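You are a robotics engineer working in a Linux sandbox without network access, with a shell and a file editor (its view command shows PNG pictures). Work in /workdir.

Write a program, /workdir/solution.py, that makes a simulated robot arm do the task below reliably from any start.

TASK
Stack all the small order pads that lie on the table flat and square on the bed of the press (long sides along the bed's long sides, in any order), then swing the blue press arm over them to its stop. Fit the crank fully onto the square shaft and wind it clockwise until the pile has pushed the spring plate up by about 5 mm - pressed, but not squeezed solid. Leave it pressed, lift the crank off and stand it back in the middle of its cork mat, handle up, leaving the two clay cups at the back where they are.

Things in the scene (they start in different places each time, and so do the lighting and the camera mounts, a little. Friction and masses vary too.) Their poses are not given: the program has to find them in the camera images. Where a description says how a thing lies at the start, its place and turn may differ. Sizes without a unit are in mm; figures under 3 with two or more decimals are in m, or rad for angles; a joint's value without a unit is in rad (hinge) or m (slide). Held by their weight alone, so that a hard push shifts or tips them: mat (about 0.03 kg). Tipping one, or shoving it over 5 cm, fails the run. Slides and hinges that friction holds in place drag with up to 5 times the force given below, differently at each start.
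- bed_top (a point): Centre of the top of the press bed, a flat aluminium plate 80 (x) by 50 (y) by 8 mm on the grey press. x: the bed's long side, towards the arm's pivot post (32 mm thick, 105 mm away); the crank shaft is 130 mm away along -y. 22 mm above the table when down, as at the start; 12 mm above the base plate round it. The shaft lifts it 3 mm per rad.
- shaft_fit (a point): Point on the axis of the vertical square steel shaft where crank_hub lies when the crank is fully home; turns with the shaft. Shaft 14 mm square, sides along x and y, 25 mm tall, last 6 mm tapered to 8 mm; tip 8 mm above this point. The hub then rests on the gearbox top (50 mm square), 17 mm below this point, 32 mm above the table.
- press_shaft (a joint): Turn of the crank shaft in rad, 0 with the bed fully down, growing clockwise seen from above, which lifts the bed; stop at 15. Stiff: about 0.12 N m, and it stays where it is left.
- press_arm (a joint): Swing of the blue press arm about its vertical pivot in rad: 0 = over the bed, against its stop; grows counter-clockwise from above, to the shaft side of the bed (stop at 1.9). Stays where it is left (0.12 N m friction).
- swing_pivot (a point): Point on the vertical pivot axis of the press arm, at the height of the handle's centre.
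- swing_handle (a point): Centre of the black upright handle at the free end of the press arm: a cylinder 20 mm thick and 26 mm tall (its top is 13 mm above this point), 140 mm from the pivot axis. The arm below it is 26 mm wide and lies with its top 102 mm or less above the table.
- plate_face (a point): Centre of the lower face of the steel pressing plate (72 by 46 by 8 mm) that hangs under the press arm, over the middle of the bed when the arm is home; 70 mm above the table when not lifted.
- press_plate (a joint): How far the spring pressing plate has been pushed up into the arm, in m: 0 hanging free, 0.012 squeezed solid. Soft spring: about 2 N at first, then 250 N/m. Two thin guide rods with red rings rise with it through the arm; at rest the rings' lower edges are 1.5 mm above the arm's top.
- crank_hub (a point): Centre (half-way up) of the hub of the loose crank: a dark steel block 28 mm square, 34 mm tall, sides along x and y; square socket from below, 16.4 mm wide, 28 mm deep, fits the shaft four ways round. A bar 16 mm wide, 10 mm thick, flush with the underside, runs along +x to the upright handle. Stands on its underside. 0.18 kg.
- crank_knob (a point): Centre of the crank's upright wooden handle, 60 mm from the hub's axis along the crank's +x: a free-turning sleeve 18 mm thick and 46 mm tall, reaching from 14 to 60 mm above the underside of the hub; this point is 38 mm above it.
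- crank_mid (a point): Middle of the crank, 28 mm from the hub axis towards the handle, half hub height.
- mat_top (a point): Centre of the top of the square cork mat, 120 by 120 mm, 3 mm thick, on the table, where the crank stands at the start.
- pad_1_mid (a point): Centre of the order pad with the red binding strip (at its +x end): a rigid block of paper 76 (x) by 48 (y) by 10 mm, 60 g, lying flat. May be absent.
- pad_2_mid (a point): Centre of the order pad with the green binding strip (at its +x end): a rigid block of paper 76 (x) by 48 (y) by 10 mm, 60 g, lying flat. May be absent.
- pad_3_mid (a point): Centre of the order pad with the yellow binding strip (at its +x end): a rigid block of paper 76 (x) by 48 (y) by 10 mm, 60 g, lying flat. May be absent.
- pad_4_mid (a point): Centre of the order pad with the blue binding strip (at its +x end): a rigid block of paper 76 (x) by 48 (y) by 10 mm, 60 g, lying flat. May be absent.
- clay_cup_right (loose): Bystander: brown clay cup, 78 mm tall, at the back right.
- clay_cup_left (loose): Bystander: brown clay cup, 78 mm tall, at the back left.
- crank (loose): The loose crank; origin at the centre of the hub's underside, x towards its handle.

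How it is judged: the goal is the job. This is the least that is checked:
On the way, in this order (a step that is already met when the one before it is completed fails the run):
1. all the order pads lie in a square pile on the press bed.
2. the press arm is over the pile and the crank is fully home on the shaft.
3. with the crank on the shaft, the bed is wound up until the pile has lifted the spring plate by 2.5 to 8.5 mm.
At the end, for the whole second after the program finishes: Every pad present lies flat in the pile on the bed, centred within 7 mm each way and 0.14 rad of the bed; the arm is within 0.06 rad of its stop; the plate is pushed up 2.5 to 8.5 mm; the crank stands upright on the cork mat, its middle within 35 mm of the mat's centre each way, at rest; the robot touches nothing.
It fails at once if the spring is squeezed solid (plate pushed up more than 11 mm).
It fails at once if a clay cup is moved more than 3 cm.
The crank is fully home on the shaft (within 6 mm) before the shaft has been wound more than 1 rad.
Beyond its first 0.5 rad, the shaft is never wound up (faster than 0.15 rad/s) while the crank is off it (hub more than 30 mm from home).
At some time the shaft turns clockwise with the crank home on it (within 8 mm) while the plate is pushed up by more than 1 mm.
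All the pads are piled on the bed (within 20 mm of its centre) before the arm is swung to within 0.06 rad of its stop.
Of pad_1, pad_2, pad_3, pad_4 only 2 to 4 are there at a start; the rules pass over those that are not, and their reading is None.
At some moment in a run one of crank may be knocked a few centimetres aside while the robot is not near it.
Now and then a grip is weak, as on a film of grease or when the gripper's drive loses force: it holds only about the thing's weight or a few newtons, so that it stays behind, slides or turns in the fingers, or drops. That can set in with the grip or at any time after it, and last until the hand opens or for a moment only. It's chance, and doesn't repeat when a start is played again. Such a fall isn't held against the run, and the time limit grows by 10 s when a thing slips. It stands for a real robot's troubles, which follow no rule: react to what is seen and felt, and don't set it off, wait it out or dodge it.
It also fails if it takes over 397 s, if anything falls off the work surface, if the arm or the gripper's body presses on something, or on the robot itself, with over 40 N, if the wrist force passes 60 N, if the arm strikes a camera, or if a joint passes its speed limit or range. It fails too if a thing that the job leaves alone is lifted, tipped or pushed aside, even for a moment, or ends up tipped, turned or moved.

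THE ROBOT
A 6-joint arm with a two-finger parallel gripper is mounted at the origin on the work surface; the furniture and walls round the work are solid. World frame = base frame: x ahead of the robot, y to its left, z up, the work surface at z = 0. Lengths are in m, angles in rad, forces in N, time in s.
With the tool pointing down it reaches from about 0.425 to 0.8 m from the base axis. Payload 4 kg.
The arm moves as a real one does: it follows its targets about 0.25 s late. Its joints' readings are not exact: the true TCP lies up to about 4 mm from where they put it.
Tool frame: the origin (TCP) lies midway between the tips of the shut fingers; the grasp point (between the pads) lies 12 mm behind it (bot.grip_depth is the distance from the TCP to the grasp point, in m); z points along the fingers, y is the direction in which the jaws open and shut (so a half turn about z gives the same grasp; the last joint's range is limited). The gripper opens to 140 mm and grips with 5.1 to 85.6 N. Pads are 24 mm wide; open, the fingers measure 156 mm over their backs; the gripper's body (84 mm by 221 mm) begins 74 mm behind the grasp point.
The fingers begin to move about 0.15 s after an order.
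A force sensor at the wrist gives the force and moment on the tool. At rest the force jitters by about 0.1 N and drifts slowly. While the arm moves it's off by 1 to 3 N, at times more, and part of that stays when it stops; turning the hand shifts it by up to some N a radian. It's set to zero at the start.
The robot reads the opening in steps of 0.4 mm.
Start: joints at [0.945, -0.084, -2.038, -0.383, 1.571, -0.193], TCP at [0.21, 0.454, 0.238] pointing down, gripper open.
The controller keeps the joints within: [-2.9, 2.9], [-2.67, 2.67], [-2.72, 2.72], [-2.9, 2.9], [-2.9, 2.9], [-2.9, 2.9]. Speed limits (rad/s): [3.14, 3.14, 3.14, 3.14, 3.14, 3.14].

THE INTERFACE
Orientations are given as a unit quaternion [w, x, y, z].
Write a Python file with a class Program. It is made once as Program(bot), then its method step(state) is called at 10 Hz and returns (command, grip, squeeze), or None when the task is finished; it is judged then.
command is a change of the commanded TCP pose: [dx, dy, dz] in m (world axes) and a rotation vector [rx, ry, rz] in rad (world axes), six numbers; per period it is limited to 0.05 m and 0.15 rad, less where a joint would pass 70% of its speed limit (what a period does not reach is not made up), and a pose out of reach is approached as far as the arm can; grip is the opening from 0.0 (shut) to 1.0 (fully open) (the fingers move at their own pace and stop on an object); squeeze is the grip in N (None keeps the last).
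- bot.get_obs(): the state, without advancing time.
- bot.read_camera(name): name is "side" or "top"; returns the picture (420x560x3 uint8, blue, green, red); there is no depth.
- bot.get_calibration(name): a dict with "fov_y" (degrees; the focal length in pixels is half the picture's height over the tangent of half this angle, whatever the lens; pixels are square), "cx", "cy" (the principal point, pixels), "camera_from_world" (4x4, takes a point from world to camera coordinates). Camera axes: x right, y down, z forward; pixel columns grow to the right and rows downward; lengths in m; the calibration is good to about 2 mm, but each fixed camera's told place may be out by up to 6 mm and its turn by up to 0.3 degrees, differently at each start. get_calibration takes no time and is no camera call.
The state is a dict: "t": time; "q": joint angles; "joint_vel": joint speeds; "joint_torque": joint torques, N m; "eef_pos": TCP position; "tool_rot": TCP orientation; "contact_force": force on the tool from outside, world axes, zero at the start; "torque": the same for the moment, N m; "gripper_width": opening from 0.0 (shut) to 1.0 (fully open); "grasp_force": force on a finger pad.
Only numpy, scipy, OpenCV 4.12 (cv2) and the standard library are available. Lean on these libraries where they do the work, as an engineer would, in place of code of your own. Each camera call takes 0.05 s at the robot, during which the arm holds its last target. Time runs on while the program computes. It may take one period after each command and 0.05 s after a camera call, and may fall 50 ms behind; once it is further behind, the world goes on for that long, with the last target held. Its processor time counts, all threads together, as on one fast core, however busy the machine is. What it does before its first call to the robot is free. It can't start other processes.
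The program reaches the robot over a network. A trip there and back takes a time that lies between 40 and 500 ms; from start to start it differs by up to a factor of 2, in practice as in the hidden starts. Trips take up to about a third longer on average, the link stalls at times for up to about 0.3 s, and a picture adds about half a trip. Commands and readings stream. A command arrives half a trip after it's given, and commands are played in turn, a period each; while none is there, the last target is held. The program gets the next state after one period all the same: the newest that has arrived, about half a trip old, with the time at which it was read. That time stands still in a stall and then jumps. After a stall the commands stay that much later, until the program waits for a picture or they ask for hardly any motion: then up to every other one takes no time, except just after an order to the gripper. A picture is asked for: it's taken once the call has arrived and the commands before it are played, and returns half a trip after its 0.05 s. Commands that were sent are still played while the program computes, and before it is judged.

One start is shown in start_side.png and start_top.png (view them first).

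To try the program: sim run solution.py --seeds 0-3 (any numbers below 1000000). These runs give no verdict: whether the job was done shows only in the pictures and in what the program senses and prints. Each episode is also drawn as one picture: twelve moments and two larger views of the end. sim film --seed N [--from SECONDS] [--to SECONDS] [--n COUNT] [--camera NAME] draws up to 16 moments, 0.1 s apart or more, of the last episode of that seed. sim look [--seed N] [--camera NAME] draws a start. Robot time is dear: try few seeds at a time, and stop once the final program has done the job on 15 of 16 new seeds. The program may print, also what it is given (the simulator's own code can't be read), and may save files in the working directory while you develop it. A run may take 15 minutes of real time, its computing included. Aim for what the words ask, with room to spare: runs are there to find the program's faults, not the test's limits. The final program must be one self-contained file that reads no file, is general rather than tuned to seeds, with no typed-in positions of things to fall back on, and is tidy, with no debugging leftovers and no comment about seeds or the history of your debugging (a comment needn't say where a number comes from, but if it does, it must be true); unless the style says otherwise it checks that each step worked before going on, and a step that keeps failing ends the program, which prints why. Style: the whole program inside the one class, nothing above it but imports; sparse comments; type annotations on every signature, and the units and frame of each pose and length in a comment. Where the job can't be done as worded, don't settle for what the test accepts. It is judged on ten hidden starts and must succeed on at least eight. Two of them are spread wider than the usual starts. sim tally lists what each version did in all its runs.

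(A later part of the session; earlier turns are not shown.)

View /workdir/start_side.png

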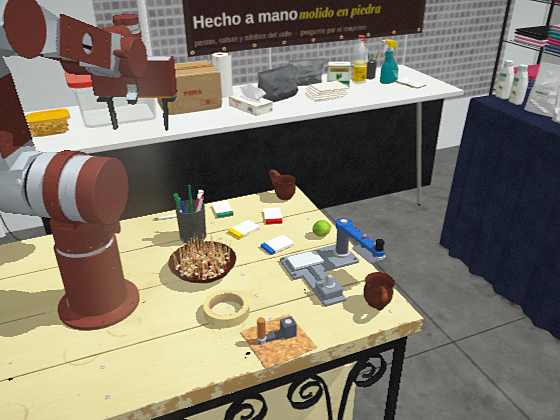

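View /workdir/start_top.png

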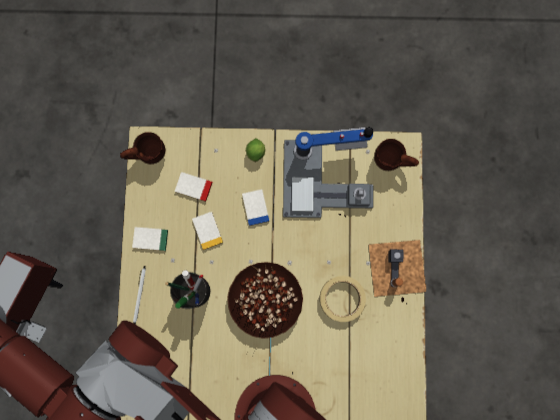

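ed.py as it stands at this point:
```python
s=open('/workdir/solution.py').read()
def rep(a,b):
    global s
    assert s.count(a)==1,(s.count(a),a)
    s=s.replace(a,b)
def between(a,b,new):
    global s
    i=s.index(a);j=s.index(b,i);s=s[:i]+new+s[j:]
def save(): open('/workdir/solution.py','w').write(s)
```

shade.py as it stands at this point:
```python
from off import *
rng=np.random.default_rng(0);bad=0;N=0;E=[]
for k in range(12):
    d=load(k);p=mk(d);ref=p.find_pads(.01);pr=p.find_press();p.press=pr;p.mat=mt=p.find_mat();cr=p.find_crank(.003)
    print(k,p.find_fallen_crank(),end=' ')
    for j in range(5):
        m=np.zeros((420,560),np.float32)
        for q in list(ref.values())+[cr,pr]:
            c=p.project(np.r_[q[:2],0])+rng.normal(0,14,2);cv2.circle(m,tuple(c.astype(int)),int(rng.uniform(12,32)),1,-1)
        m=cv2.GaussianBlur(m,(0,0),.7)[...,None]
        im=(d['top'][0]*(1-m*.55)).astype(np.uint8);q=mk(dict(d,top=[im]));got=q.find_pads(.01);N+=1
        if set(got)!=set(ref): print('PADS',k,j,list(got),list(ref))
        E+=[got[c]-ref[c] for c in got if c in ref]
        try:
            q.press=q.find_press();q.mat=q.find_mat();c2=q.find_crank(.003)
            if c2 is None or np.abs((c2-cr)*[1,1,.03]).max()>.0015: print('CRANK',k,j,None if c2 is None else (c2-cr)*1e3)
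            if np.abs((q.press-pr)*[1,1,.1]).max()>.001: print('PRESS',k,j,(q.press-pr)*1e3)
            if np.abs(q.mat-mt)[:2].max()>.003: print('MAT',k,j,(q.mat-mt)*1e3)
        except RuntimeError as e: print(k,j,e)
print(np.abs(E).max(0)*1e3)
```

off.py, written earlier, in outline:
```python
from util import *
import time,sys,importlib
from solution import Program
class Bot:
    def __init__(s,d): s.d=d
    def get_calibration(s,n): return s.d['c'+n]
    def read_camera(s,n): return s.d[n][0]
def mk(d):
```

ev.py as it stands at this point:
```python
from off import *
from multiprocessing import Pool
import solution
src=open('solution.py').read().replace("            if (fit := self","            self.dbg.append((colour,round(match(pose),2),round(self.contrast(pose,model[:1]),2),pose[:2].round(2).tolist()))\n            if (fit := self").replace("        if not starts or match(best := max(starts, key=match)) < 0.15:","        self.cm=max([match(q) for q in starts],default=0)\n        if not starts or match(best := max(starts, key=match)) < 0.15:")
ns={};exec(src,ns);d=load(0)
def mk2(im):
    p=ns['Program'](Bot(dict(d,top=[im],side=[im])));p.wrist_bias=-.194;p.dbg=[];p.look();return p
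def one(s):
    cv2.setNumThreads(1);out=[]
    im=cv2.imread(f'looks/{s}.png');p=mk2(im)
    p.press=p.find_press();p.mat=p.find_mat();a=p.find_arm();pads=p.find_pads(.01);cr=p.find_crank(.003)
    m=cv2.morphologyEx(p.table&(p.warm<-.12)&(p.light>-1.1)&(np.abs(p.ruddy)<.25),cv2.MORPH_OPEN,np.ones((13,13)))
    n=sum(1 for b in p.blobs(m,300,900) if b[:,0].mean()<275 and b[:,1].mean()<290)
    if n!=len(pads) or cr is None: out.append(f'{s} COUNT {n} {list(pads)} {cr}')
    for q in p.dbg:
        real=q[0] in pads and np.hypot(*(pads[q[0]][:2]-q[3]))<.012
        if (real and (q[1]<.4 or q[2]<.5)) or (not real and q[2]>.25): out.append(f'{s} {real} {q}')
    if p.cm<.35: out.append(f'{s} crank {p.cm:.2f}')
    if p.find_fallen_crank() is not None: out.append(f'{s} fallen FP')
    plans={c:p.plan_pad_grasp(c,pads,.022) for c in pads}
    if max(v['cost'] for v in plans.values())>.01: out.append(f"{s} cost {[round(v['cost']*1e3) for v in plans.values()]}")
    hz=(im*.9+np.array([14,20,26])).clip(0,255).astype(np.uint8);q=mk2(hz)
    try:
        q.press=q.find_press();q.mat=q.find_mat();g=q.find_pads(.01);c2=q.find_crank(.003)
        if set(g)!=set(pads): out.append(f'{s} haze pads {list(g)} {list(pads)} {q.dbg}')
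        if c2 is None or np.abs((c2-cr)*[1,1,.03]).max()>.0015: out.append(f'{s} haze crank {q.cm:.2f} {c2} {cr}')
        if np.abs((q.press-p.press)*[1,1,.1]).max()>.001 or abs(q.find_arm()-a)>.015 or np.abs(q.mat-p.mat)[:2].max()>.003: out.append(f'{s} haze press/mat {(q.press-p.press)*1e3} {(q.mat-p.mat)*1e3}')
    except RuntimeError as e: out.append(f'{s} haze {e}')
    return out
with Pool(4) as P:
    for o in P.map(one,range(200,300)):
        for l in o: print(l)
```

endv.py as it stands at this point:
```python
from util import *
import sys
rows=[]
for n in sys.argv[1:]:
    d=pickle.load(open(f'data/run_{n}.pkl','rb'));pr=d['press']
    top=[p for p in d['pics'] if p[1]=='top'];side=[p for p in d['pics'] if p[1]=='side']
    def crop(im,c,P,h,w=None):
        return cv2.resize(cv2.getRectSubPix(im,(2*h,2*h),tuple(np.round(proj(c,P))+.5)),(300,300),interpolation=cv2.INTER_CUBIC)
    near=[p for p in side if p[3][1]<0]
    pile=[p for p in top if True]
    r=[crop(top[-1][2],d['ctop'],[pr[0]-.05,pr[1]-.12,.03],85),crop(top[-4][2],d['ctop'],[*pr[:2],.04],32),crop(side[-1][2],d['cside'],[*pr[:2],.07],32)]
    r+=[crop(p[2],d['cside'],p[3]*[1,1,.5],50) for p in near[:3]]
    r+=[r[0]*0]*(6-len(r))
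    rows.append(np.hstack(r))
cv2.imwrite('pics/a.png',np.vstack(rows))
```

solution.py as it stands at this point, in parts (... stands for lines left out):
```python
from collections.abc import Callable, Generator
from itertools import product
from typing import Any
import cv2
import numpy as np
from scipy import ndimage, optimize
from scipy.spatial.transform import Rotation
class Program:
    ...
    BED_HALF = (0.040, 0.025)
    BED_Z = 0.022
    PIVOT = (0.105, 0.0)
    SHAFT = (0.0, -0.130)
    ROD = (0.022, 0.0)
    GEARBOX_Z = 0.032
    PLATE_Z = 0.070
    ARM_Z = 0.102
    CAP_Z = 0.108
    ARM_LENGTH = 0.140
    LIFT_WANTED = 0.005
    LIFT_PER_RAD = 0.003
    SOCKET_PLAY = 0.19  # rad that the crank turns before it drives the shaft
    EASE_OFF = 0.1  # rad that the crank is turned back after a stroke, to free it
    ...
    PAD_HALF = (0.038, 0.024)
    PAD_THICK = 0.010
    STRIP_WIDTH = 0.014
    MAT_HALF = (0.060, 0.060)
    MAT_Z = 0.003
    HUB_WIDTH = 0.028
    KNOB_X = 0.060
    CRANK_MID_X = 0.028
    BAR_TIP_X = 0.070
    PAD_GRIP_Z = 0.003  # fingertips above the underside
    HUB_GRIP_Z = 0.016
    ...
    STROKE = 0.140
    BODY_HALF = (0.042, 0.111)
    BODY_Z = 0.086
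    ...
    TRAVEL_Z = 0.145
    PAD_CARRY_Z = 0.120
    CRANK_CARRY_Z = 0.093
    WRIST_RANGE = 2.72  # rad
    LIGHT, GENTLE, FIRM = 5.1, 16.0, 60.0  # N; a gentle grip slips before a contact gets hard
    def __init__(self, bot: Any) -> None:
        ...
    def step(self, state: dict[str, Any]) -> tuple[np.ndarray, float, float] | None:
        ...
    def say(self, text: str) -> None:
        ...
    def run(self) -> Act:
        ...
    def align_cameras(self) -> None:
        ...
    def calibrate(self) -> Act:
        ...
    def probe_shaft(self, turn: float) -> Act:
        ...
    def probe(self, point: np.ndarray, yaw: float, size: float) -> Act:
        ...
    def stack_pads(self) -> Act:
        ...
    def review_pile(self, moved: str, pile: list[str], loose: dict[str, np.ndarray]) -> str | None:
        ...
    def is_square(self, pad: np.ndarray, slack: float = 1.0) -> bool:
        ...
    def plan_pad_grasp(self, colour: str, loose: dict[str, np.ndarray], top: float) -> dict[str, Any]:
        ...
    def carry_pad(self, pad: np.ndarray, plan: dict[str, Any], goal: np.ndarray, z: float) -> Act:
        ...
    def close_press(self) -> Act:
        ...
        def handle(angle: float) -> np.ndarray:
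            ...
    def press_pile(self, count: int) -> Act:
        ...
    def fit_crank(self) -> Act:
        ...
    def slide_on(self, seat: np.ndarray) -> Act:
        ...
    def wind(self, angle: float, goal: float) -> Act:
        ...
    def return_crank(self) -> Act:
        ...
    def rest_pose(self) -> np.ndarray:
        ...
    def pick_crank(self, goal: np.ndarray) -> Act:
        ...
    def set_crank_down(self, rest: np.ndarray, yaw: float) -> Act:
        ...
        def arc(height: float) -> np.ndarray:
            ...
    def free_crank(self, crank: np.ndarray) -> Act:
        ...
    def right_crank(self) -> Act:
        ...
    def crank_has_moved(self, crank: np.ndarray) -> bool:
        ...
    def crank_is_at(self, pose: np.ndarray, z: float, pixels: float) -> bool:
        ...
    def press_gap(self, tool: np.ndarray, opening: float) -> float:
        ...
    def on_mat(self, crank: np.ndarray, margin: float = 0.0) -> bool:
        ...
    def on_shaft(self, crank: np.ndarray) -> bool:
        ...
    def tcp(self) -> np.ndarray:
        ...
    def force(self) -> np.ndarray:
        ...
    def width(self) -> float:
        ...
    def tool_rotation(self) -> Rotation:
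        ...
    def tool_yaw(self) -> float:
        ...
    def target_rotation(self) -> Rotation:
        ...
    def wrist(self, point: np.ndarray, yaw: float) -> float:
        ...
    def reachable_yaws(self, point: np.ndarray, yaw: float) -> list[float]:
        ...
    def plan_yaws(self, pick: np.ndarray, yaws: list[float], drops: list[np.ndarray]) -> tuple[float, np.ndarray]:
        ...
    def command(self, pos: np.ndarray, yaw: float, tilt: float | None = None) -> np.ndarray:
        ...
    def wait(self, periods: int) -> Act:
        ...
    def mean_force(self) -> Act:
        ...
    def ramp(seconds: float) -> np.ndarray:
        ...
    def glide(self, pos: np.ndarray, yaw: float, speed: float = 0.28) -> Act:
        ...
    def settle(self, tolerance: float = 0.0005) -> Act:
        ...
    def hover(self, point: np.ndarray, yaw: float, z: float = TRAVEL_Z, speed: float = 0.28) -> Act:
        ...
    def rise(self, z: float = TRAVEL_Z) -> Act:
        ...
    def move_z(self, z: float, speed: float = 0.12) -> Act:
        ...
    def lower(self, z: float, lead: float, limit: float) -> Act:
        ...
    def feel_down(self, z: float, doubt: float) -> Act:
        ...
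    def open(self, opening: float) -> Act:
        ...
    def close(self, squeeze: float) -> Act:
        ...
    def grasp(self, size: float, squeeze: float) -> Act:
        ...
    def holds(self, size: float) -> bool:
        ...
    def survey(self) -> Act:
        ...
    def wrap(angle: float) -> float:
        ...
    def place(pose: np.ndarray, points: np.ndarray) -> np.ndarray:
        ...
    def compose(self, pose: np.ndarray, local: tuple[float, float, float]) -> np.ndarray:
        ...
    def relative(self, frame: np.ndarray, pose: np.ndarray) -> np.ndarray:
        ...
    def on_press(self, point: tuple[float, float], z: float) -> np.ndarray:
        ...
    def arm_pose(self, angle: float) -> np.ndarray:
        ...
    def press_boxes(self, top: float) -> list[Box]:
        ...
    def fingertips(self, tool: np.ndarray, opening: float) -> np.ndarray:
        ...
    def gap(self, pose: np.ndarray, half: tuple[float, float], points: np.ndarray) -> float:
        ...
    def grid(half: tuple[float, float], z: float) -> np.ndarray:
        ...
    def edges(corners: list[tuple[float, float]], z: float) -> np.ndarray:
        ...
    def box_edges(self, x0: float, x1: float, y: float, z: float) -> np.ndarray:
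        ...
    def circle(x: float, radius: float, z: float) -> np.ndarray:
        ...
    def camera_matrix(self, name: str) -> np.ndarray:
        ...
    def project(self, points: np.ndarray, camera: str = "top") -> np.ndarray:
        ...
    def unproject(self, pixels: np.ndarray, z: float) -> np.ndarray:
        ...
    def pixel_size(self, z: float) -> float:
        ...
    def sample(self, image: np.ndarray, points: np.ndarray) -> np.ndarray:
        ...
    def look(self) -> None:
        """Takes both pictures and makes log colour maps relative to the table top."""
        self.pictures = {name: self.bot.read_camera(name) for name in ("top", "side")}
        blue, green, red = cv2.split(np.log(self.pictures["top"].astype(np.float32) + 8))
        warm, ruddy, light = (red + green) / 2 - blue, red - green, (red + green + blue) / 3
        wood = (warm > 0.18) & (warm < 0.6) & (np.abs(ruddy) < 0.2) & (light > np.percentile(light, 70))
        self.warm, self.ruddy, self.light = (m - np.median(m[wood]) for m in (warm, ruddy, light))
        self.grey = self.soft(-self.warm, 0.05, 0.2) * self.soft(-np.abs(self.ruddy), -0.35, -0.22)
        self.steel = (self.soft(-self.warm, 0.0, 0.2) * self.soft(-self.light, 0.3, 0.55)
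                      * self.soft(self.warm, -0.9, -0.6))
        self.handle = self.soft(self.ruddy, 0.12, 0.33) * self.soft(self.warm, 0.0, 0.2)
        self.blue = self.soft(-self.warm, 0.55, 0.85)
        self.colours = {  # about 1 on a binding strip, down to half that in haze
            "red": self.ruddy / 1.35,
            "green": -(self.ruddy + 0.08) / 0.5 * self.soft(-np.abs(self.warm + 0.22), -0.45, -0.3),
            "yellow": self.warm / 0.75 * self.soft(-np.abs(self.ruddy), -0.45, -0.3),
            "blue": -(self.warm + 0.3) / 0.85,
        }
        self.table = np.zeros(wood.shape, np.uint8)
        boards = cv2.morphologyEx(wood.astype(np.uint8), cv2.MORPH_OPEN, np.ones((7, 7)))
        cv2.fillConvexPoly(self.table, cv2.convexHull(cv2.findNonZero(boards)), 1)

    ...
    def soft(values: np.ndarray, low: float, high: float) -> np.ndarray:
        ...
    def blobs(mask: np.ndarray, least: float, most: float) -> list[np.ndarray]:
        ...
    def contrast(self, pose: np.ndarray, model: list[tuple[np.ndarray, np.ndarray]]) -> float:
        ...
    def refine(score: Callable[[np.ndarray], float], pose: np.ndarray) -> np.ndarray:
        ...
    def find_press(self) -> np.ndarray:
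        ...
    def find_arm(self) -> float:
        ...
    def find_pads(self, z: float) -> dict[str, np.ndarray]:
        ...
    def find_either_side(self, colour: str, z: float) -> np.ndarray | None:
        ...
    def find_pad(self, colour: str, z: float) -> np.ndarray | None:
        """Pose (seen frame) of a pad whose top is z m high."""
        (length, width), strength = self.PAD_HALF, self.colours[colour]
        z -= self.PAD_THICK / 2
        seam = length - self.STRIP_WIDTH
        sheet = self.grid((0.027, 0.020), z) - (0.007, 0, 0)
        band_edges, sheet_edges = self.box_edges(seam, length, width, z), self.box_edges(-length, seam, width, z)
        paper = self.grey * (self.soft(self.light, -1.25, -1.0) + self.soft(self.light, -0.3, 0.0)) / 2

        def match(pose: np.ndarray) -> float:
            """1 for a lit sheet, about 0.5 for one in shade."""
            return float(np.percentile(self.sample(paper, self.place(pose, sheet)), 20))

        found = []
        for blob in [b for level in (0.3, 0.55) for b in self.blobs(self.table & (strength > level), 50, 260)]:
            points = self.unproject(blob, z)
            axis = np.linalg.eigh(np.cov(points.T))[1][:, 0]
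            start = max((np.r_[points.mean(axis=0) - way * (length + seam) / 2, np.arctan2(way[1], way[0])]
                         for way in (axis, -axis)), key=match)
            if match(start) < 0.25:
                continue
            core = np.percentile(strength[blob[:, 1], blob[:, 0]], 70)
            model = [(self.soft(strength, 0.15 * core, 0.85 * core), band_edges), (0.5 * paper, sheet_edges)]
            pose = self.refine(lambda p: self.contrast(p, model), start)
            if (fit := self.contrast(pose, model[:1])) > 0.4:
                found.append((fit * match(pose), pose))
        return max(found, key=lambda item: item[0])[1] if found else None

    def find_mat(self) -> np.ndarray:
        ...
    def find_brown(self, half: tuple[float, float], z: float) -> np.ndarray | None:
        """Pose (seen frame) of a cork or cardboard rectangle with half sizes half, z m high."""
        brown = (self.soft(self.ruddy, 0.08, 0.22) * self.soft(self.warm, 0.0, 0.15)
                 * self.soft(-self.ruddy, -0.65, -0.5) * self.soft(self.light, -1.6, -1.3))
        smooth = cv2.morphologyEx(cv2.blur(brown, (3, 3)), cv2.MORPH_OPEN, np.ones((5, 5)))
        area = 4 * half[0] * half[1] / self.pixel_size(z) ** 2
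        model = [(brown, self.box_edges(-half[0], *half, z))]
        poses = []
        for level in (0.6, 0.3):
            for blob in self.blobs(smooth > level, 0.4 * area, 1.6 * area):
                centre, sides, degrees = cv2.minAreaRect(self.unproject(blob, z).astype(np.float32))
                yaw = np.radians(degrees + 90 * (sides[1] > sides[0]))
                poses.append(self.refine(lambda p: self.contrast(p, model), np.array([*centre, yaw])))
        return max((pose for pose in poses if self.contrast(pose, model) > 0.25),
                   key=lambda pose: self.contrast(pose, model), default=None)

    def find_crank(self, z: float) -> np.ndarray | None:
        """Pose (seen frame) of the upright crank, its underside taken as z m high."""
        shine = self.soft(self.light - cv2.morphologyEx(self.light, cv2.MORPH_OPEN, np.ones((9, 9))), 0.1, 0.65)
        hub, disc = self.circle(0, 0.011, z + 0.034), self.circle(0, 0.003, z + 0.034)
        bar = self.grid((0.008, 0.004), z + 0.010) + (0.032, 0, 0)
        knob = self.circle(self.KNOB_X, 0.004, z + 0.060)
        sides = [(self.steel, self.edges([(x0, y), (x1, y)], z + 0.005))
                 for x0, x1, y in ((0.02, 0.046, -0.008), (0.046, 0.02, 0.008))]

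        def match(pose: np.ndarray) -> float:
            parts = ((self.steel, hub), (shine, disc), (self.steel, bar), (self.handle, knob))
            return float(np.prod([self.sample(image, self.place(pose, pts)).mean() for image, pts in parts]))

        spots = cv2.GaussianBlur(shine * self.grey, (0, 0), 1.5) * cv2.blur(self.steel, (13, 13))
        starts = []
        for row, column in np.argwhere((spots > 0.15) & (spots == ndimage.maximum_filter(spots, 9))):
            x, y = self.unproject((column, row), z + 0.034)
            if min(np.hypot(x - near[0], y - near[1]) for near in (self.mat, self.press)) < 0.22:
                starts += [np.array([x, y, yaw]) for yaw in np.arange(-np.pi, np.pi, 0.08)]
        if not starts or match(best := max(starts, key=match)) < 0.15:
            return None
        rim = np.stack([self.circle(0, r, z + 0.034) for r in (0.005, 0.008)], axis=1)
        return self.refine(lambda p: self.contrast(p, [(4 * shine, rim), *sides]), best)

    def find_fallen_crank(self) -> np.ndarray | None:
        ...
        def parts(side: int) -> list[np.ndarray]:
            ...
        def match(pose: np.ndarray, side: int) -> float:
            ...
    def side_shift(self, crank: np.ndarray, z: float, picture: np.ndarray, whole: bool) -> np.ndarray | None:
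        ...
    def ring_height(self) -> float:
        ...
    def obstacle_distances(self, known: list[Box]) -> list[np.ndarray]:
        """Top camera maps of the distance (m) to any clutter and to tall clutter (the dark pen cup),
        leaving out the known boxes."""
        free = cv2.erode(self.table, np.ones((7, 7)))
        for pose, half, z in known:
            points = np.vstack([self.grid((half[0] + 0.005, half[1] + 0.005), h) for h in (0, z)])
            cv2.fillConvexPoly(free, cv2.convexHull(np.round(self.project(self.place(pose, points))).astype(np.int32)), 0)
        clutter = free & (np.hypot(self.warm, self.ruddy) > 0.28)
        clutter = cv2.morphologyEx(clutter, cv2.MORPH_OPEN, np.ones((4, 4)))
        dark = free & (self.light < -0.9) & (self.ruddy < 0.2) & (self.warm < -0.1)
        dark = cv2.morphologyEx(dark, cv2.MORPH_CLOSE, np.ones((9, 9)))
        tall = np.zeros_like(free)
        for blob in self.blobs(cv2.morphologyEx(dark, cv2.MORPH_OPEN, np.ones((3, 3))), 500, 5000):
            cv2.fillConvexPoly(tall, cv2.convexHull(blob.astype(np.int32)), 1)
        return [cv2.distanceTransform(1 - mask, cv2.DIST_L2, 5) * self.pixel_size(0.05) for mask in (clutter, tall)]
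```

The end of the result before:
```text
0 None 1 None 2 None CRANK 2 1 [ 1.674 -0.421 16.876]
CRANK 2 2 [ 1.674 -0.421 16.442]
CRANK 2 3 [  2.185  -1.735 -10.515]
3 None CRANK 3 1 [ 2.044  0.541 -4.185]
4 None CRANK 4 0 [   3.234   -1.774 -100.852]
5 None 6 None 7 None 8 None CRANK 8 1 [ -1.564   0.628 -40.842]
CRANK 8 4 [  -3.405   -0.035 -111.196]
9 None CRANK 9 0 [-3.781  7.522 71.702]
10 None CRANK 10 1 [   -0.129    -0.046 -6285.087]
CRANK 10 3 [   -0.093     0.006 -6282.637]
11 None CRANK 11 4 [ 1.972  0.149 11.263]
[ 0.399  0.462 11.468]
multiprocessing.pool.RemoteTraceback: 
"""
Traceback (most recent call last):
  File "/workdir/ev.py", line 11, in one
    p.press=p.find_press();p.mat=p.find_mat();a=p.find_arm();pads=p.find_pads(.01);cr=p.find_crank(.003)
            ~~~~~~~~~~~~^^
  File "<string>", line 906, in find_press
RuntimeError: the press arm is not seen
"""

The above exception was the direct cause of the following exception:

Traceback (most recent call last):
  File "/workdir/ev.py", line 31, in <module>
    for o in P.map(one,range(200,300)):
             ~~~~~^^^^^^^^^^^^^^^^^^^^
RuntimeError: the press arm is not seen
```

```bash
cd /workdir; python3 - <<'E'
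from ed import *
rep("[(4 * shine, rim), *sides]","[(3 * self.light, rim), *sides]")
save()
E
python3 shade.py; python3 - <<'E'
from off import *
d=load(0);a=[]
for s in range(200,300):
    im=cv2.imread(f'looks/{s}.png');p=mk(dict(d,top=[im],side=[im]))
    try: p.find_press()
    except RuntimeError as e:
        print(s,e,[len(b) for b in p.blobs(p.blue>.5,50,1e6)],p.warm[110:200,270:420].min());a.append(im)
cv2.imwrite('pics/a.png',np.hstack(a))
E
```

View /workdir/pics/a.png

```text
0 None 1 None 2 None 3 None 4 None 5 None 6 None 7 None 8 None 9 None 10 None CRANK 10 1 [    0.57      0.164 -6277.387]
CRANK 10 3 [    0.001    -0.001 -6282.969]
11 None [ 0.399  0.462 11.468]
296 the press arm is not seen [84, 54] -0.80218554
```

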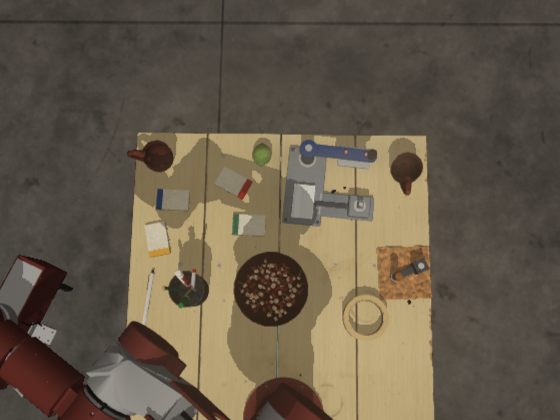

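```bash
cd /workdir; python3 - <<'E'
from ed import *
rep("        self.blue = self.soft(-self.warm, 0.55, 0.85)\n","")
rep('''        self.table = np.zeros''','''        arm_blue = np.percentile(self.colours["blue"], 99.8)  # the press arm outweighs all else blue
        self.blue = self.soft(self.colours["blue"], 0.35 * arm_blue, 0.85 * arm_blue)
        self.table = np.zeros''')
rep("for level in (0.3, 0.55) for b","for level in (0.2, 0.35, 0.55) for b")
save()
E
sed -i 's/(c2-cr)\*\[1,1,.03\]/np.r_[(c2-cr)[:2],p.wrap(c2[2]-cr[2])]*[1,1,.03]/' ev.py; python3 ev.py
```

```text
202 cost [-7, -17, -17, 33]
206 haze the cork mat is not seen
208 False ('red', 0.83, 0.27, [0.05, 0.28])
210 haze press/mat [ 0.133 -0.043 -1.438] [-0.234  3.041 -3.422]
211 haze press/mat [ 0.246 -0.171 -1.111] [ 0.801  3.386 -2.3  ]
212 False ('red', 0.5, 0.36, [0.06, 0.25])
212 False ('red', 0.5, 0.33, [0.06, 0.25])
212 haze the cork mat is not seen
217 False ('red', 0.5, 0.33, [0.04, 0.24])
217 haze the cork mat is not seen
218 False ('red', 0.8, 0.26, [0.05, 0.28])
220 haze press/mat [ 0.17  -0.081 -1.439] [-0.618  3.397 -0.927]
224 cost [-18, -18, 17]
225 False ('red', 0.5, 0.32, [0.03, 0.23])
225 cost [-6, -17, -8, 28]
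231 haze the cork mat is not seen
234 cost [-17, -17, 111, -17]
240 cost [-18, -17, -8, 39]
242 False ('red', 0.7, 0.26, [0.05, 0.25])
242 False ('red', 0.5, 0.27, [0.05, 0.25])
243 False ('red', 0.49, 0.33, [0.38, -0.34])
245 False ('red', 0.42, 0.34, [0.03, 0.21])
245 haze the cork mat is not seen
248 haze the cork mat is not seen
250 False ('red', 0.5, 0.32, [0.03, 0.21])
250 False ('red', 0.5, 0.32, [0.03, 0.21])
251 cost [-17, -8, 17, -8]
257 cost [-17, -13, 57]
263 False ('red', 0.5, 0.34, [0.04, 0.25])
266 False ('red', 0.5, 0.33, [0.01, -0.0])
268 False ('red', 0.5, 0.37, [0.06, 0.28])
268 False ('red', 0.5, 0.4, [0.06, 0.27])
270 cost [123, 21, -17, -18]
271 True ('blue', 1.0, 0.49, [0.51, 0.23])
271 True ('blue', 1.0, 0.49, [0.51, 0.23])
271 True ('blue', 1.0, 0.48, [0.51, 0.23])
274 haze the cork mat is not seen
276 False ('red', 0.53, 0.34, [0.06, 0.29])
276 False ('red', 0.5, 0.33, [0.05, 0.29])
277 False ('red', 0.5, 0.33, [0.04, 0.23])
279 True ('green', 1.0, 0.46, [0.47, 0.22])
279 True ('green', 1.0, 0.46, [0.47, 0.22])
279 True ('green', 1.0, 0.46, [0.47, 0.22])
281 cost [-18, 35, -17, -16]
286 False ('red', 0.8, 0.27, [0.05, 0.29])
286 False ('red', 0.5, 0.26, [0.57, -0.32])
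286 False ('red', 0.8, 0.27, [0.05, 0.29])
294 False ('red', 0.44, 0.34, [0.04, 0.25])
296 False ('red', 0.5, 0.32, [0.03, 0.23])
298 False ('red', 0.5, 0.33, [0.04, 0.27])
```

```bash
cd /workdir; python3 - <<'E'
from ed import *
rep('''            if match(start) < 0.25:
''','''            in_reach = np.hypot(*start[:2]) > 0.33 and self.sample(self.table, self.place(start, sheet)).mean() > 0.7
            if not in_reach or match(start) < 0.25:
''')
rep("model[:1])) > 0.4:","model[:1])) > 0.35:")
between("        brown = (self.soft(self.ruddy, 0.08","    def find_crank(",'''        area = 4 * half[0] * half[1] / self.pixel_size(z) ** 2
        outline = self.box_edges(-half[0], *half, z)
        not_clay = self.soft(-self.ruddy, -0.65, -0.5) * self.soft(self.light, -1.6, -1.3)
        found = []
        for tint in (0.22, 0.15, 0.09):
            brown = self.soft(self.ruddy, 0.35 * tint, tint) * self.soft(self.warm, 0.0, 0.7 * tint) * not_clay
            mask = cv2.morphologyEx(cv2.blur(brown, (3, 3)), cv2.MORPH_OPEN, np.ones((5, 5))) > 0.5
            for blob in self.blobs(mask, 0.4 * area, 1.6 * area):
                centre, sides, degrees = cv2.minAreaRect(self.unproject(blob, z).astype(np.float32))
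                start = np.array([*centre, np.radians(degrees + 90 * (sides[1] > sides[0]))])
                pose = self.refine(lambda p: self.contrast(p, [(brown, outline)]), start)
                if (fit := self.contrast(pose, [(brown, outline)])) > 0.3:
                    found.append((fit, pose))
        return max(found, key=lambda item: item[0])[1] if found else None

''')
save()
E
sed -i "s/    if p.cm<.35/    if p.find_brown(p.PAD_HALF,.01) is not None: out.append(f'{s} brownFP {p.find_brown(p.PAD_HALF,.01)}')\n    if p.cm<.35/" ev.py; python3 ev.py | grep -v cost; python3 shade.py; python3 - <<'E'
from off import *
d=load(0);ims=[]
for s in (202,225,234,240,257,270,281,224):
    im=cv2.imread(f'looks/{s}.png');p=mk(dict(d,top=[im],side=[im]))
    p.press=p.find_press();pads=p.find_pads(.01)
    plans={c:p.plan_pad_grasp(c,pads,.022) for c in pads}
    im=cv2.resize(im,None,fx=3,fy=3,interpolation=cv2.INTER_CUBIC)
    cl,tall=p.obstacle_distances([(q,p.PAD_HALF,.01) for q in pads.values()]+p.press_boxes(.022))
    tl=cv2.resize(tall,None,fx=3,fy=3);im[(tl>.024)&(tl<.026)]=(0,0,255)
    tl=cv2.resize(cl,None,fx=3,fy=3);im[(tl>.0005)&(tl<.002)]=(0,255,0)
    for c,q in pads.items():
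        v=plans[c];tool=p.compose(q,v['grip']);tool[2]=v['yaw']
        if v['cost']>.01:
            poly(p,im,tool,p.BODY_HALF,.1,(255,0,0));poly(p,im,p.compose(tool,(-.058,0,0)),(.02,.02),.1,(255,0,0))
        for s in(-1,1): poly(p,im,p.compose(tool,(0,s*(v['size']/2+v['room']+.004),0)),(.012,.004),0,(0,0,0))
    ims.append(cv2.resize(im[360:1080,330:960],None,fx=.75,fy=.75,interpolation=cv2.INTER_AREA))
cv2.imwrite('pics/a.png',np.vstack([np.hstack(ims[i:i+4]) for i in (0,4)]))
E
```

View /workdir/pics/a.png

```text
0 None 1 None 2 None 3 None 4 None 5 None 6 None 7 None 8 None 9 None 10 None CRANK 10 1 [    0.57      0.164 -6277.387]
CRANK 10 3 [    0.001    -0.001 -6282.969]
11 None [ 0.398  0.462 11.37 ]
multiprocessing.pool.RemoteTraceback: 
"""
Traceback (most recent call last):
  File "/workdir/ev.py", line 11, in one
    p.press=p.find_press();p.mat=p.find_mat();a=p.find_arm();pads=p.find_pads(.01);cr=p.find_crank(.003)
                                 ~~~~~~~~~~^^
  File "<string>", line 974, in find_mat
  File "<string>", line 992, in find_brown
NameError: name 'colour' is not defined
"""

The above exception was the direct cause of the following exception:

Traceback (most recent call last):
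  File "/workdir/ev.py", line 32, in <module>
    for o in P.map(one,range(200,300)):
             ~~~~~^^^^^^^^^^^^^^^^^^^^
NameError: name 'colour' is not defined
```

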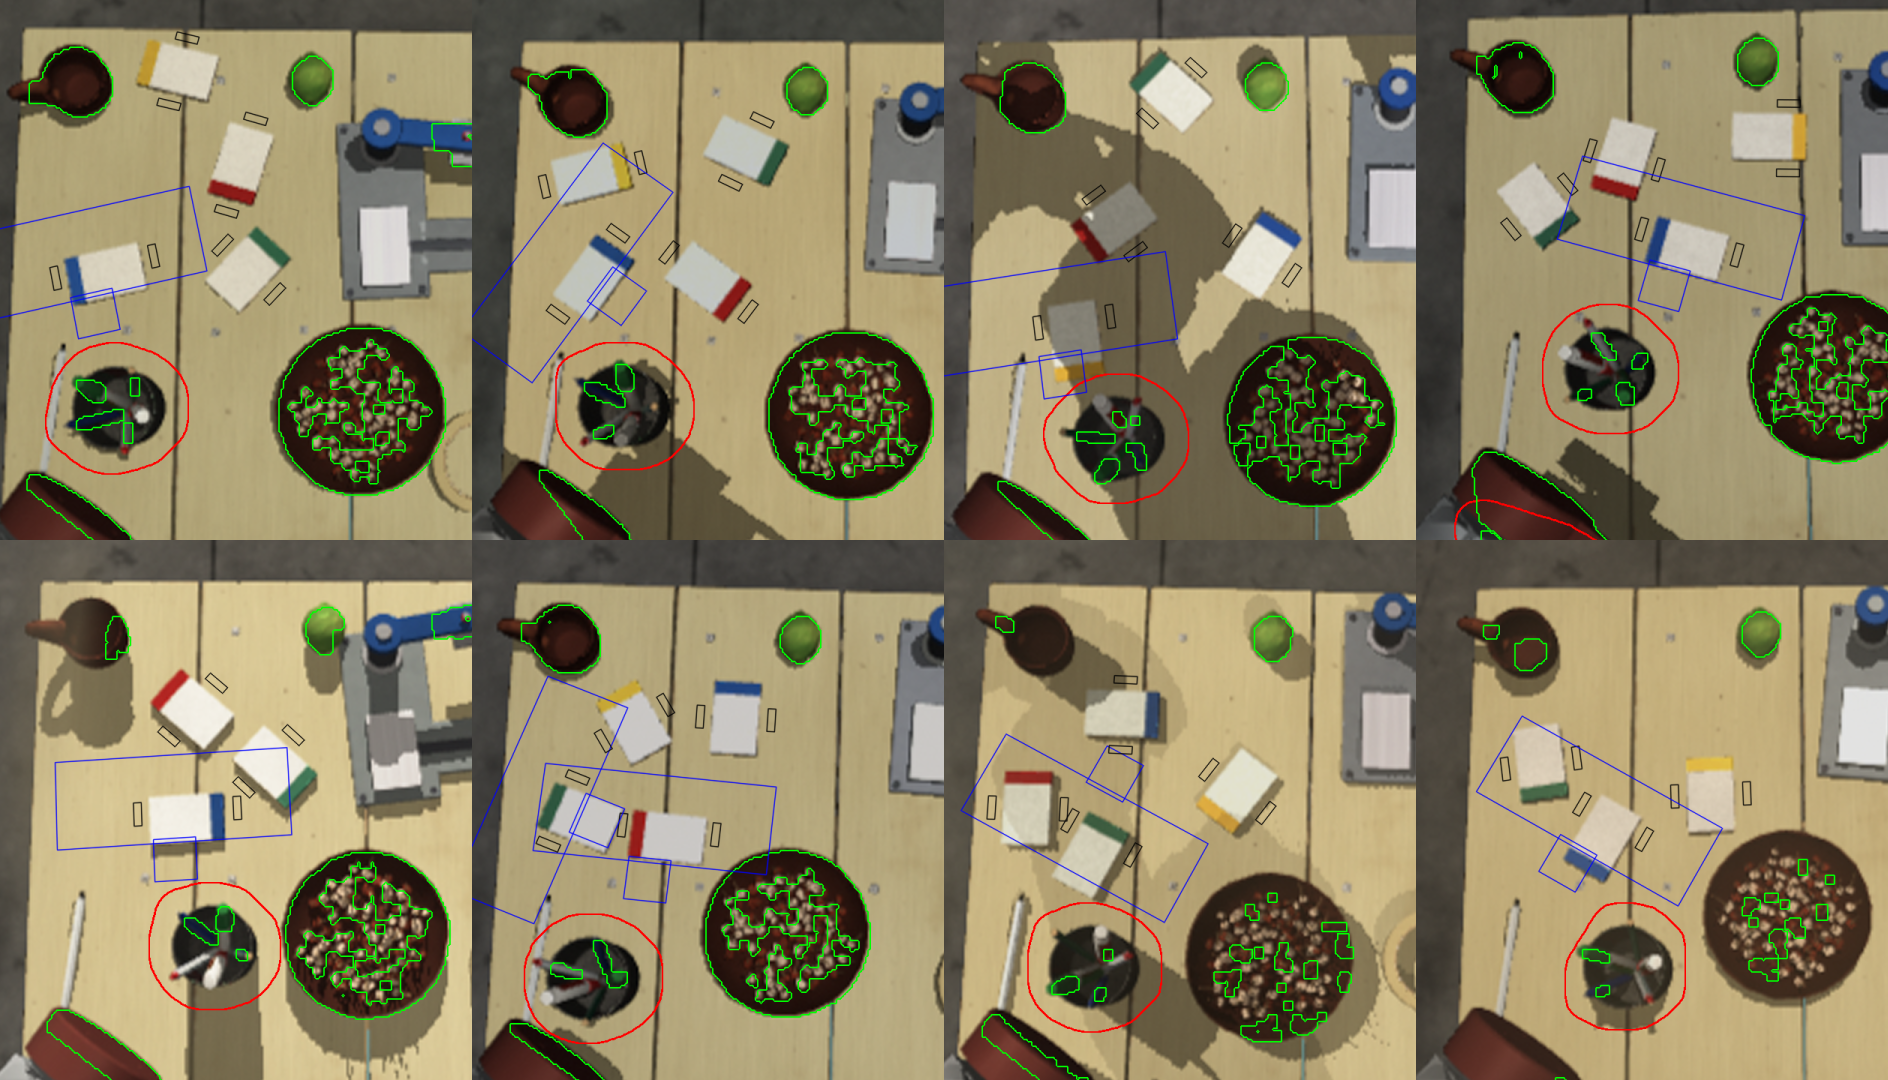

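```bash
cd /workdir; python3 - <<'E'
from ed import *
rep('''        clutter = free & (np.hypot(self.warm, self.ruddy) > 0.28)
''','''        tint = np.hypot(self.warm, self.ruddy)
        clutter = free & ((tint > 0.28) | (self.light < -0.55) & (tint > 0.14))
''')
rep("(self.light < -0.9) & (self.ruddy < 0.2) & (self.warm < -0.1)","(self.light < -0.65) & (self.ruddy < 0.1) & (self.warm < -0.1)")
save()
E
sed -i 's/replace("            if (fit := self","\(.*\)if (fit := self")/replace("            if (fit := self.contrast(pose, model","\1if (fit := self.contrast(pose, model")/' ev.py; python3 ev.py | grep -v cost; python3 - <<'E'
from off import *
d=load(0);ims=[]
for s in range(200,300):
  for hz in(0,1):
    im=cv2.imread(f'looks/{s}.png')
    if hz: im=(im*.92+np.array([11,16,21])).clip(0,255).astype(np.uint8)
    p=mk(dict(d,top=[im],side=[im]))
    p.press=p.find_press();pads=p.find_pads(.01)
    cl,tall=p.obstacle_distances([(q,p.PAD_HALF,.01) for q in pads.values()]+p.press_boxes(.022))
    B=[(len(b),b.mean(0).round().tolist()) for b in p.blobs(tall==0,1,1e6) if b[:,0].mean()<270 and b[:,1].mean()<355]
    if len(B)!=1 or not 900<B[0][0]<2200: print(s,hz,B)
    if not hz and s in(203,205,224,234,257,281,296,219,206,214,222,266):
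        im[(cl==0)]=(0,255,0);im[(tall>.002)&(tall<.006)]=(0,0,255);ims.append(im[110:370,100:460])
cv2.imwrite('pics/a.png',np.vstack([np.hstack(ims[i:i+4]) for i in (0,4,8)]))
E
```

View /workdir/pics/a.png

```text
212 brownFP [ 0.386 -0.253  1.62 ]
213 brownFP [ 0.036 -0.033  0.925]
250 brownFP [ 0.038 -0.037  0.963]
258 brownFP [0.164 0.309 0.981]
265 brownFP [0.226 0.273 2.639]
271 True ('blue', 1.0, 0.49, [0.51, 0.23])
271 True ('blue', 1.0, 0.49, [0.51, 0.23])
271 True ('blue', 1.0, 0.48, [0.51, 0.23])
274 brownFP [ 0.031 -0.021  0.891]
279 True ('green', 1.0, 0.46, [0.47, 0.22])
279 True ('green', 1.0, 0.46, [0.47, 0.22])
279 True ('green', 1.0, 0.46, [0.47, 0.22])
279 brownFP [0.126 0.325 0.978]
281 brownFP [0.158 0.327 0.914]
290 brownFP [-0.003  0.002  1.574]
291 brownFP [0.154 0.316 0.913]
294 brownFP [ 0.04  -0.004  0.937]
296 brownFP [0.17  0.323 0.925]
201 1 [(764, [201.0, 330.0])]
206 1 []
212 1 [(863, [200.0, 304.0])]
213 1 []
214 1 []
219 0 [(748, [190.0, 316.0])]
219 1 []
220 0 [(840, [187.0, 319.0])]
220 1 []
221 1 []
222 0 []
222 1 []
224 1 []
226 1 [(879, [192.0, 294.0])]
227 1 []
231 1 []
232 1 [(808, [178.0, 307.0])]
235 1 [(2246, [212.0, 126.0]), (982, [173.0, 320.0])]
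243 1 [(684, [202.0, 314.0])]
245 1 []
248 1 []
249 1 []
253 1 []
254 1 [(655, [184.0, 308.0])]
261 0 []
261 1 []
262 1 []
264 1 [(872, [187.0, 303.0])]
265 1 [(859, [191.0, 331.0])]
266 1 []
268 1 [(772, [178.0, 305.0])]
271 1 [(595, [178.0, 344.0])]
272 1 [(609, [200.0, 311.0])]
273 1 []
274 1 [(760, [183.0, 303.0])]
275 1 []
277 1 [(2225, [204.0, 121.0]), (577, [201.0, 303.0])]
281 1 [(650, [179.0, 311.0])]
284 1 []
290 1 []
293 1 []
296 1 []
298 0 [(782, [227.0, 240.0])]
298 1 []
```

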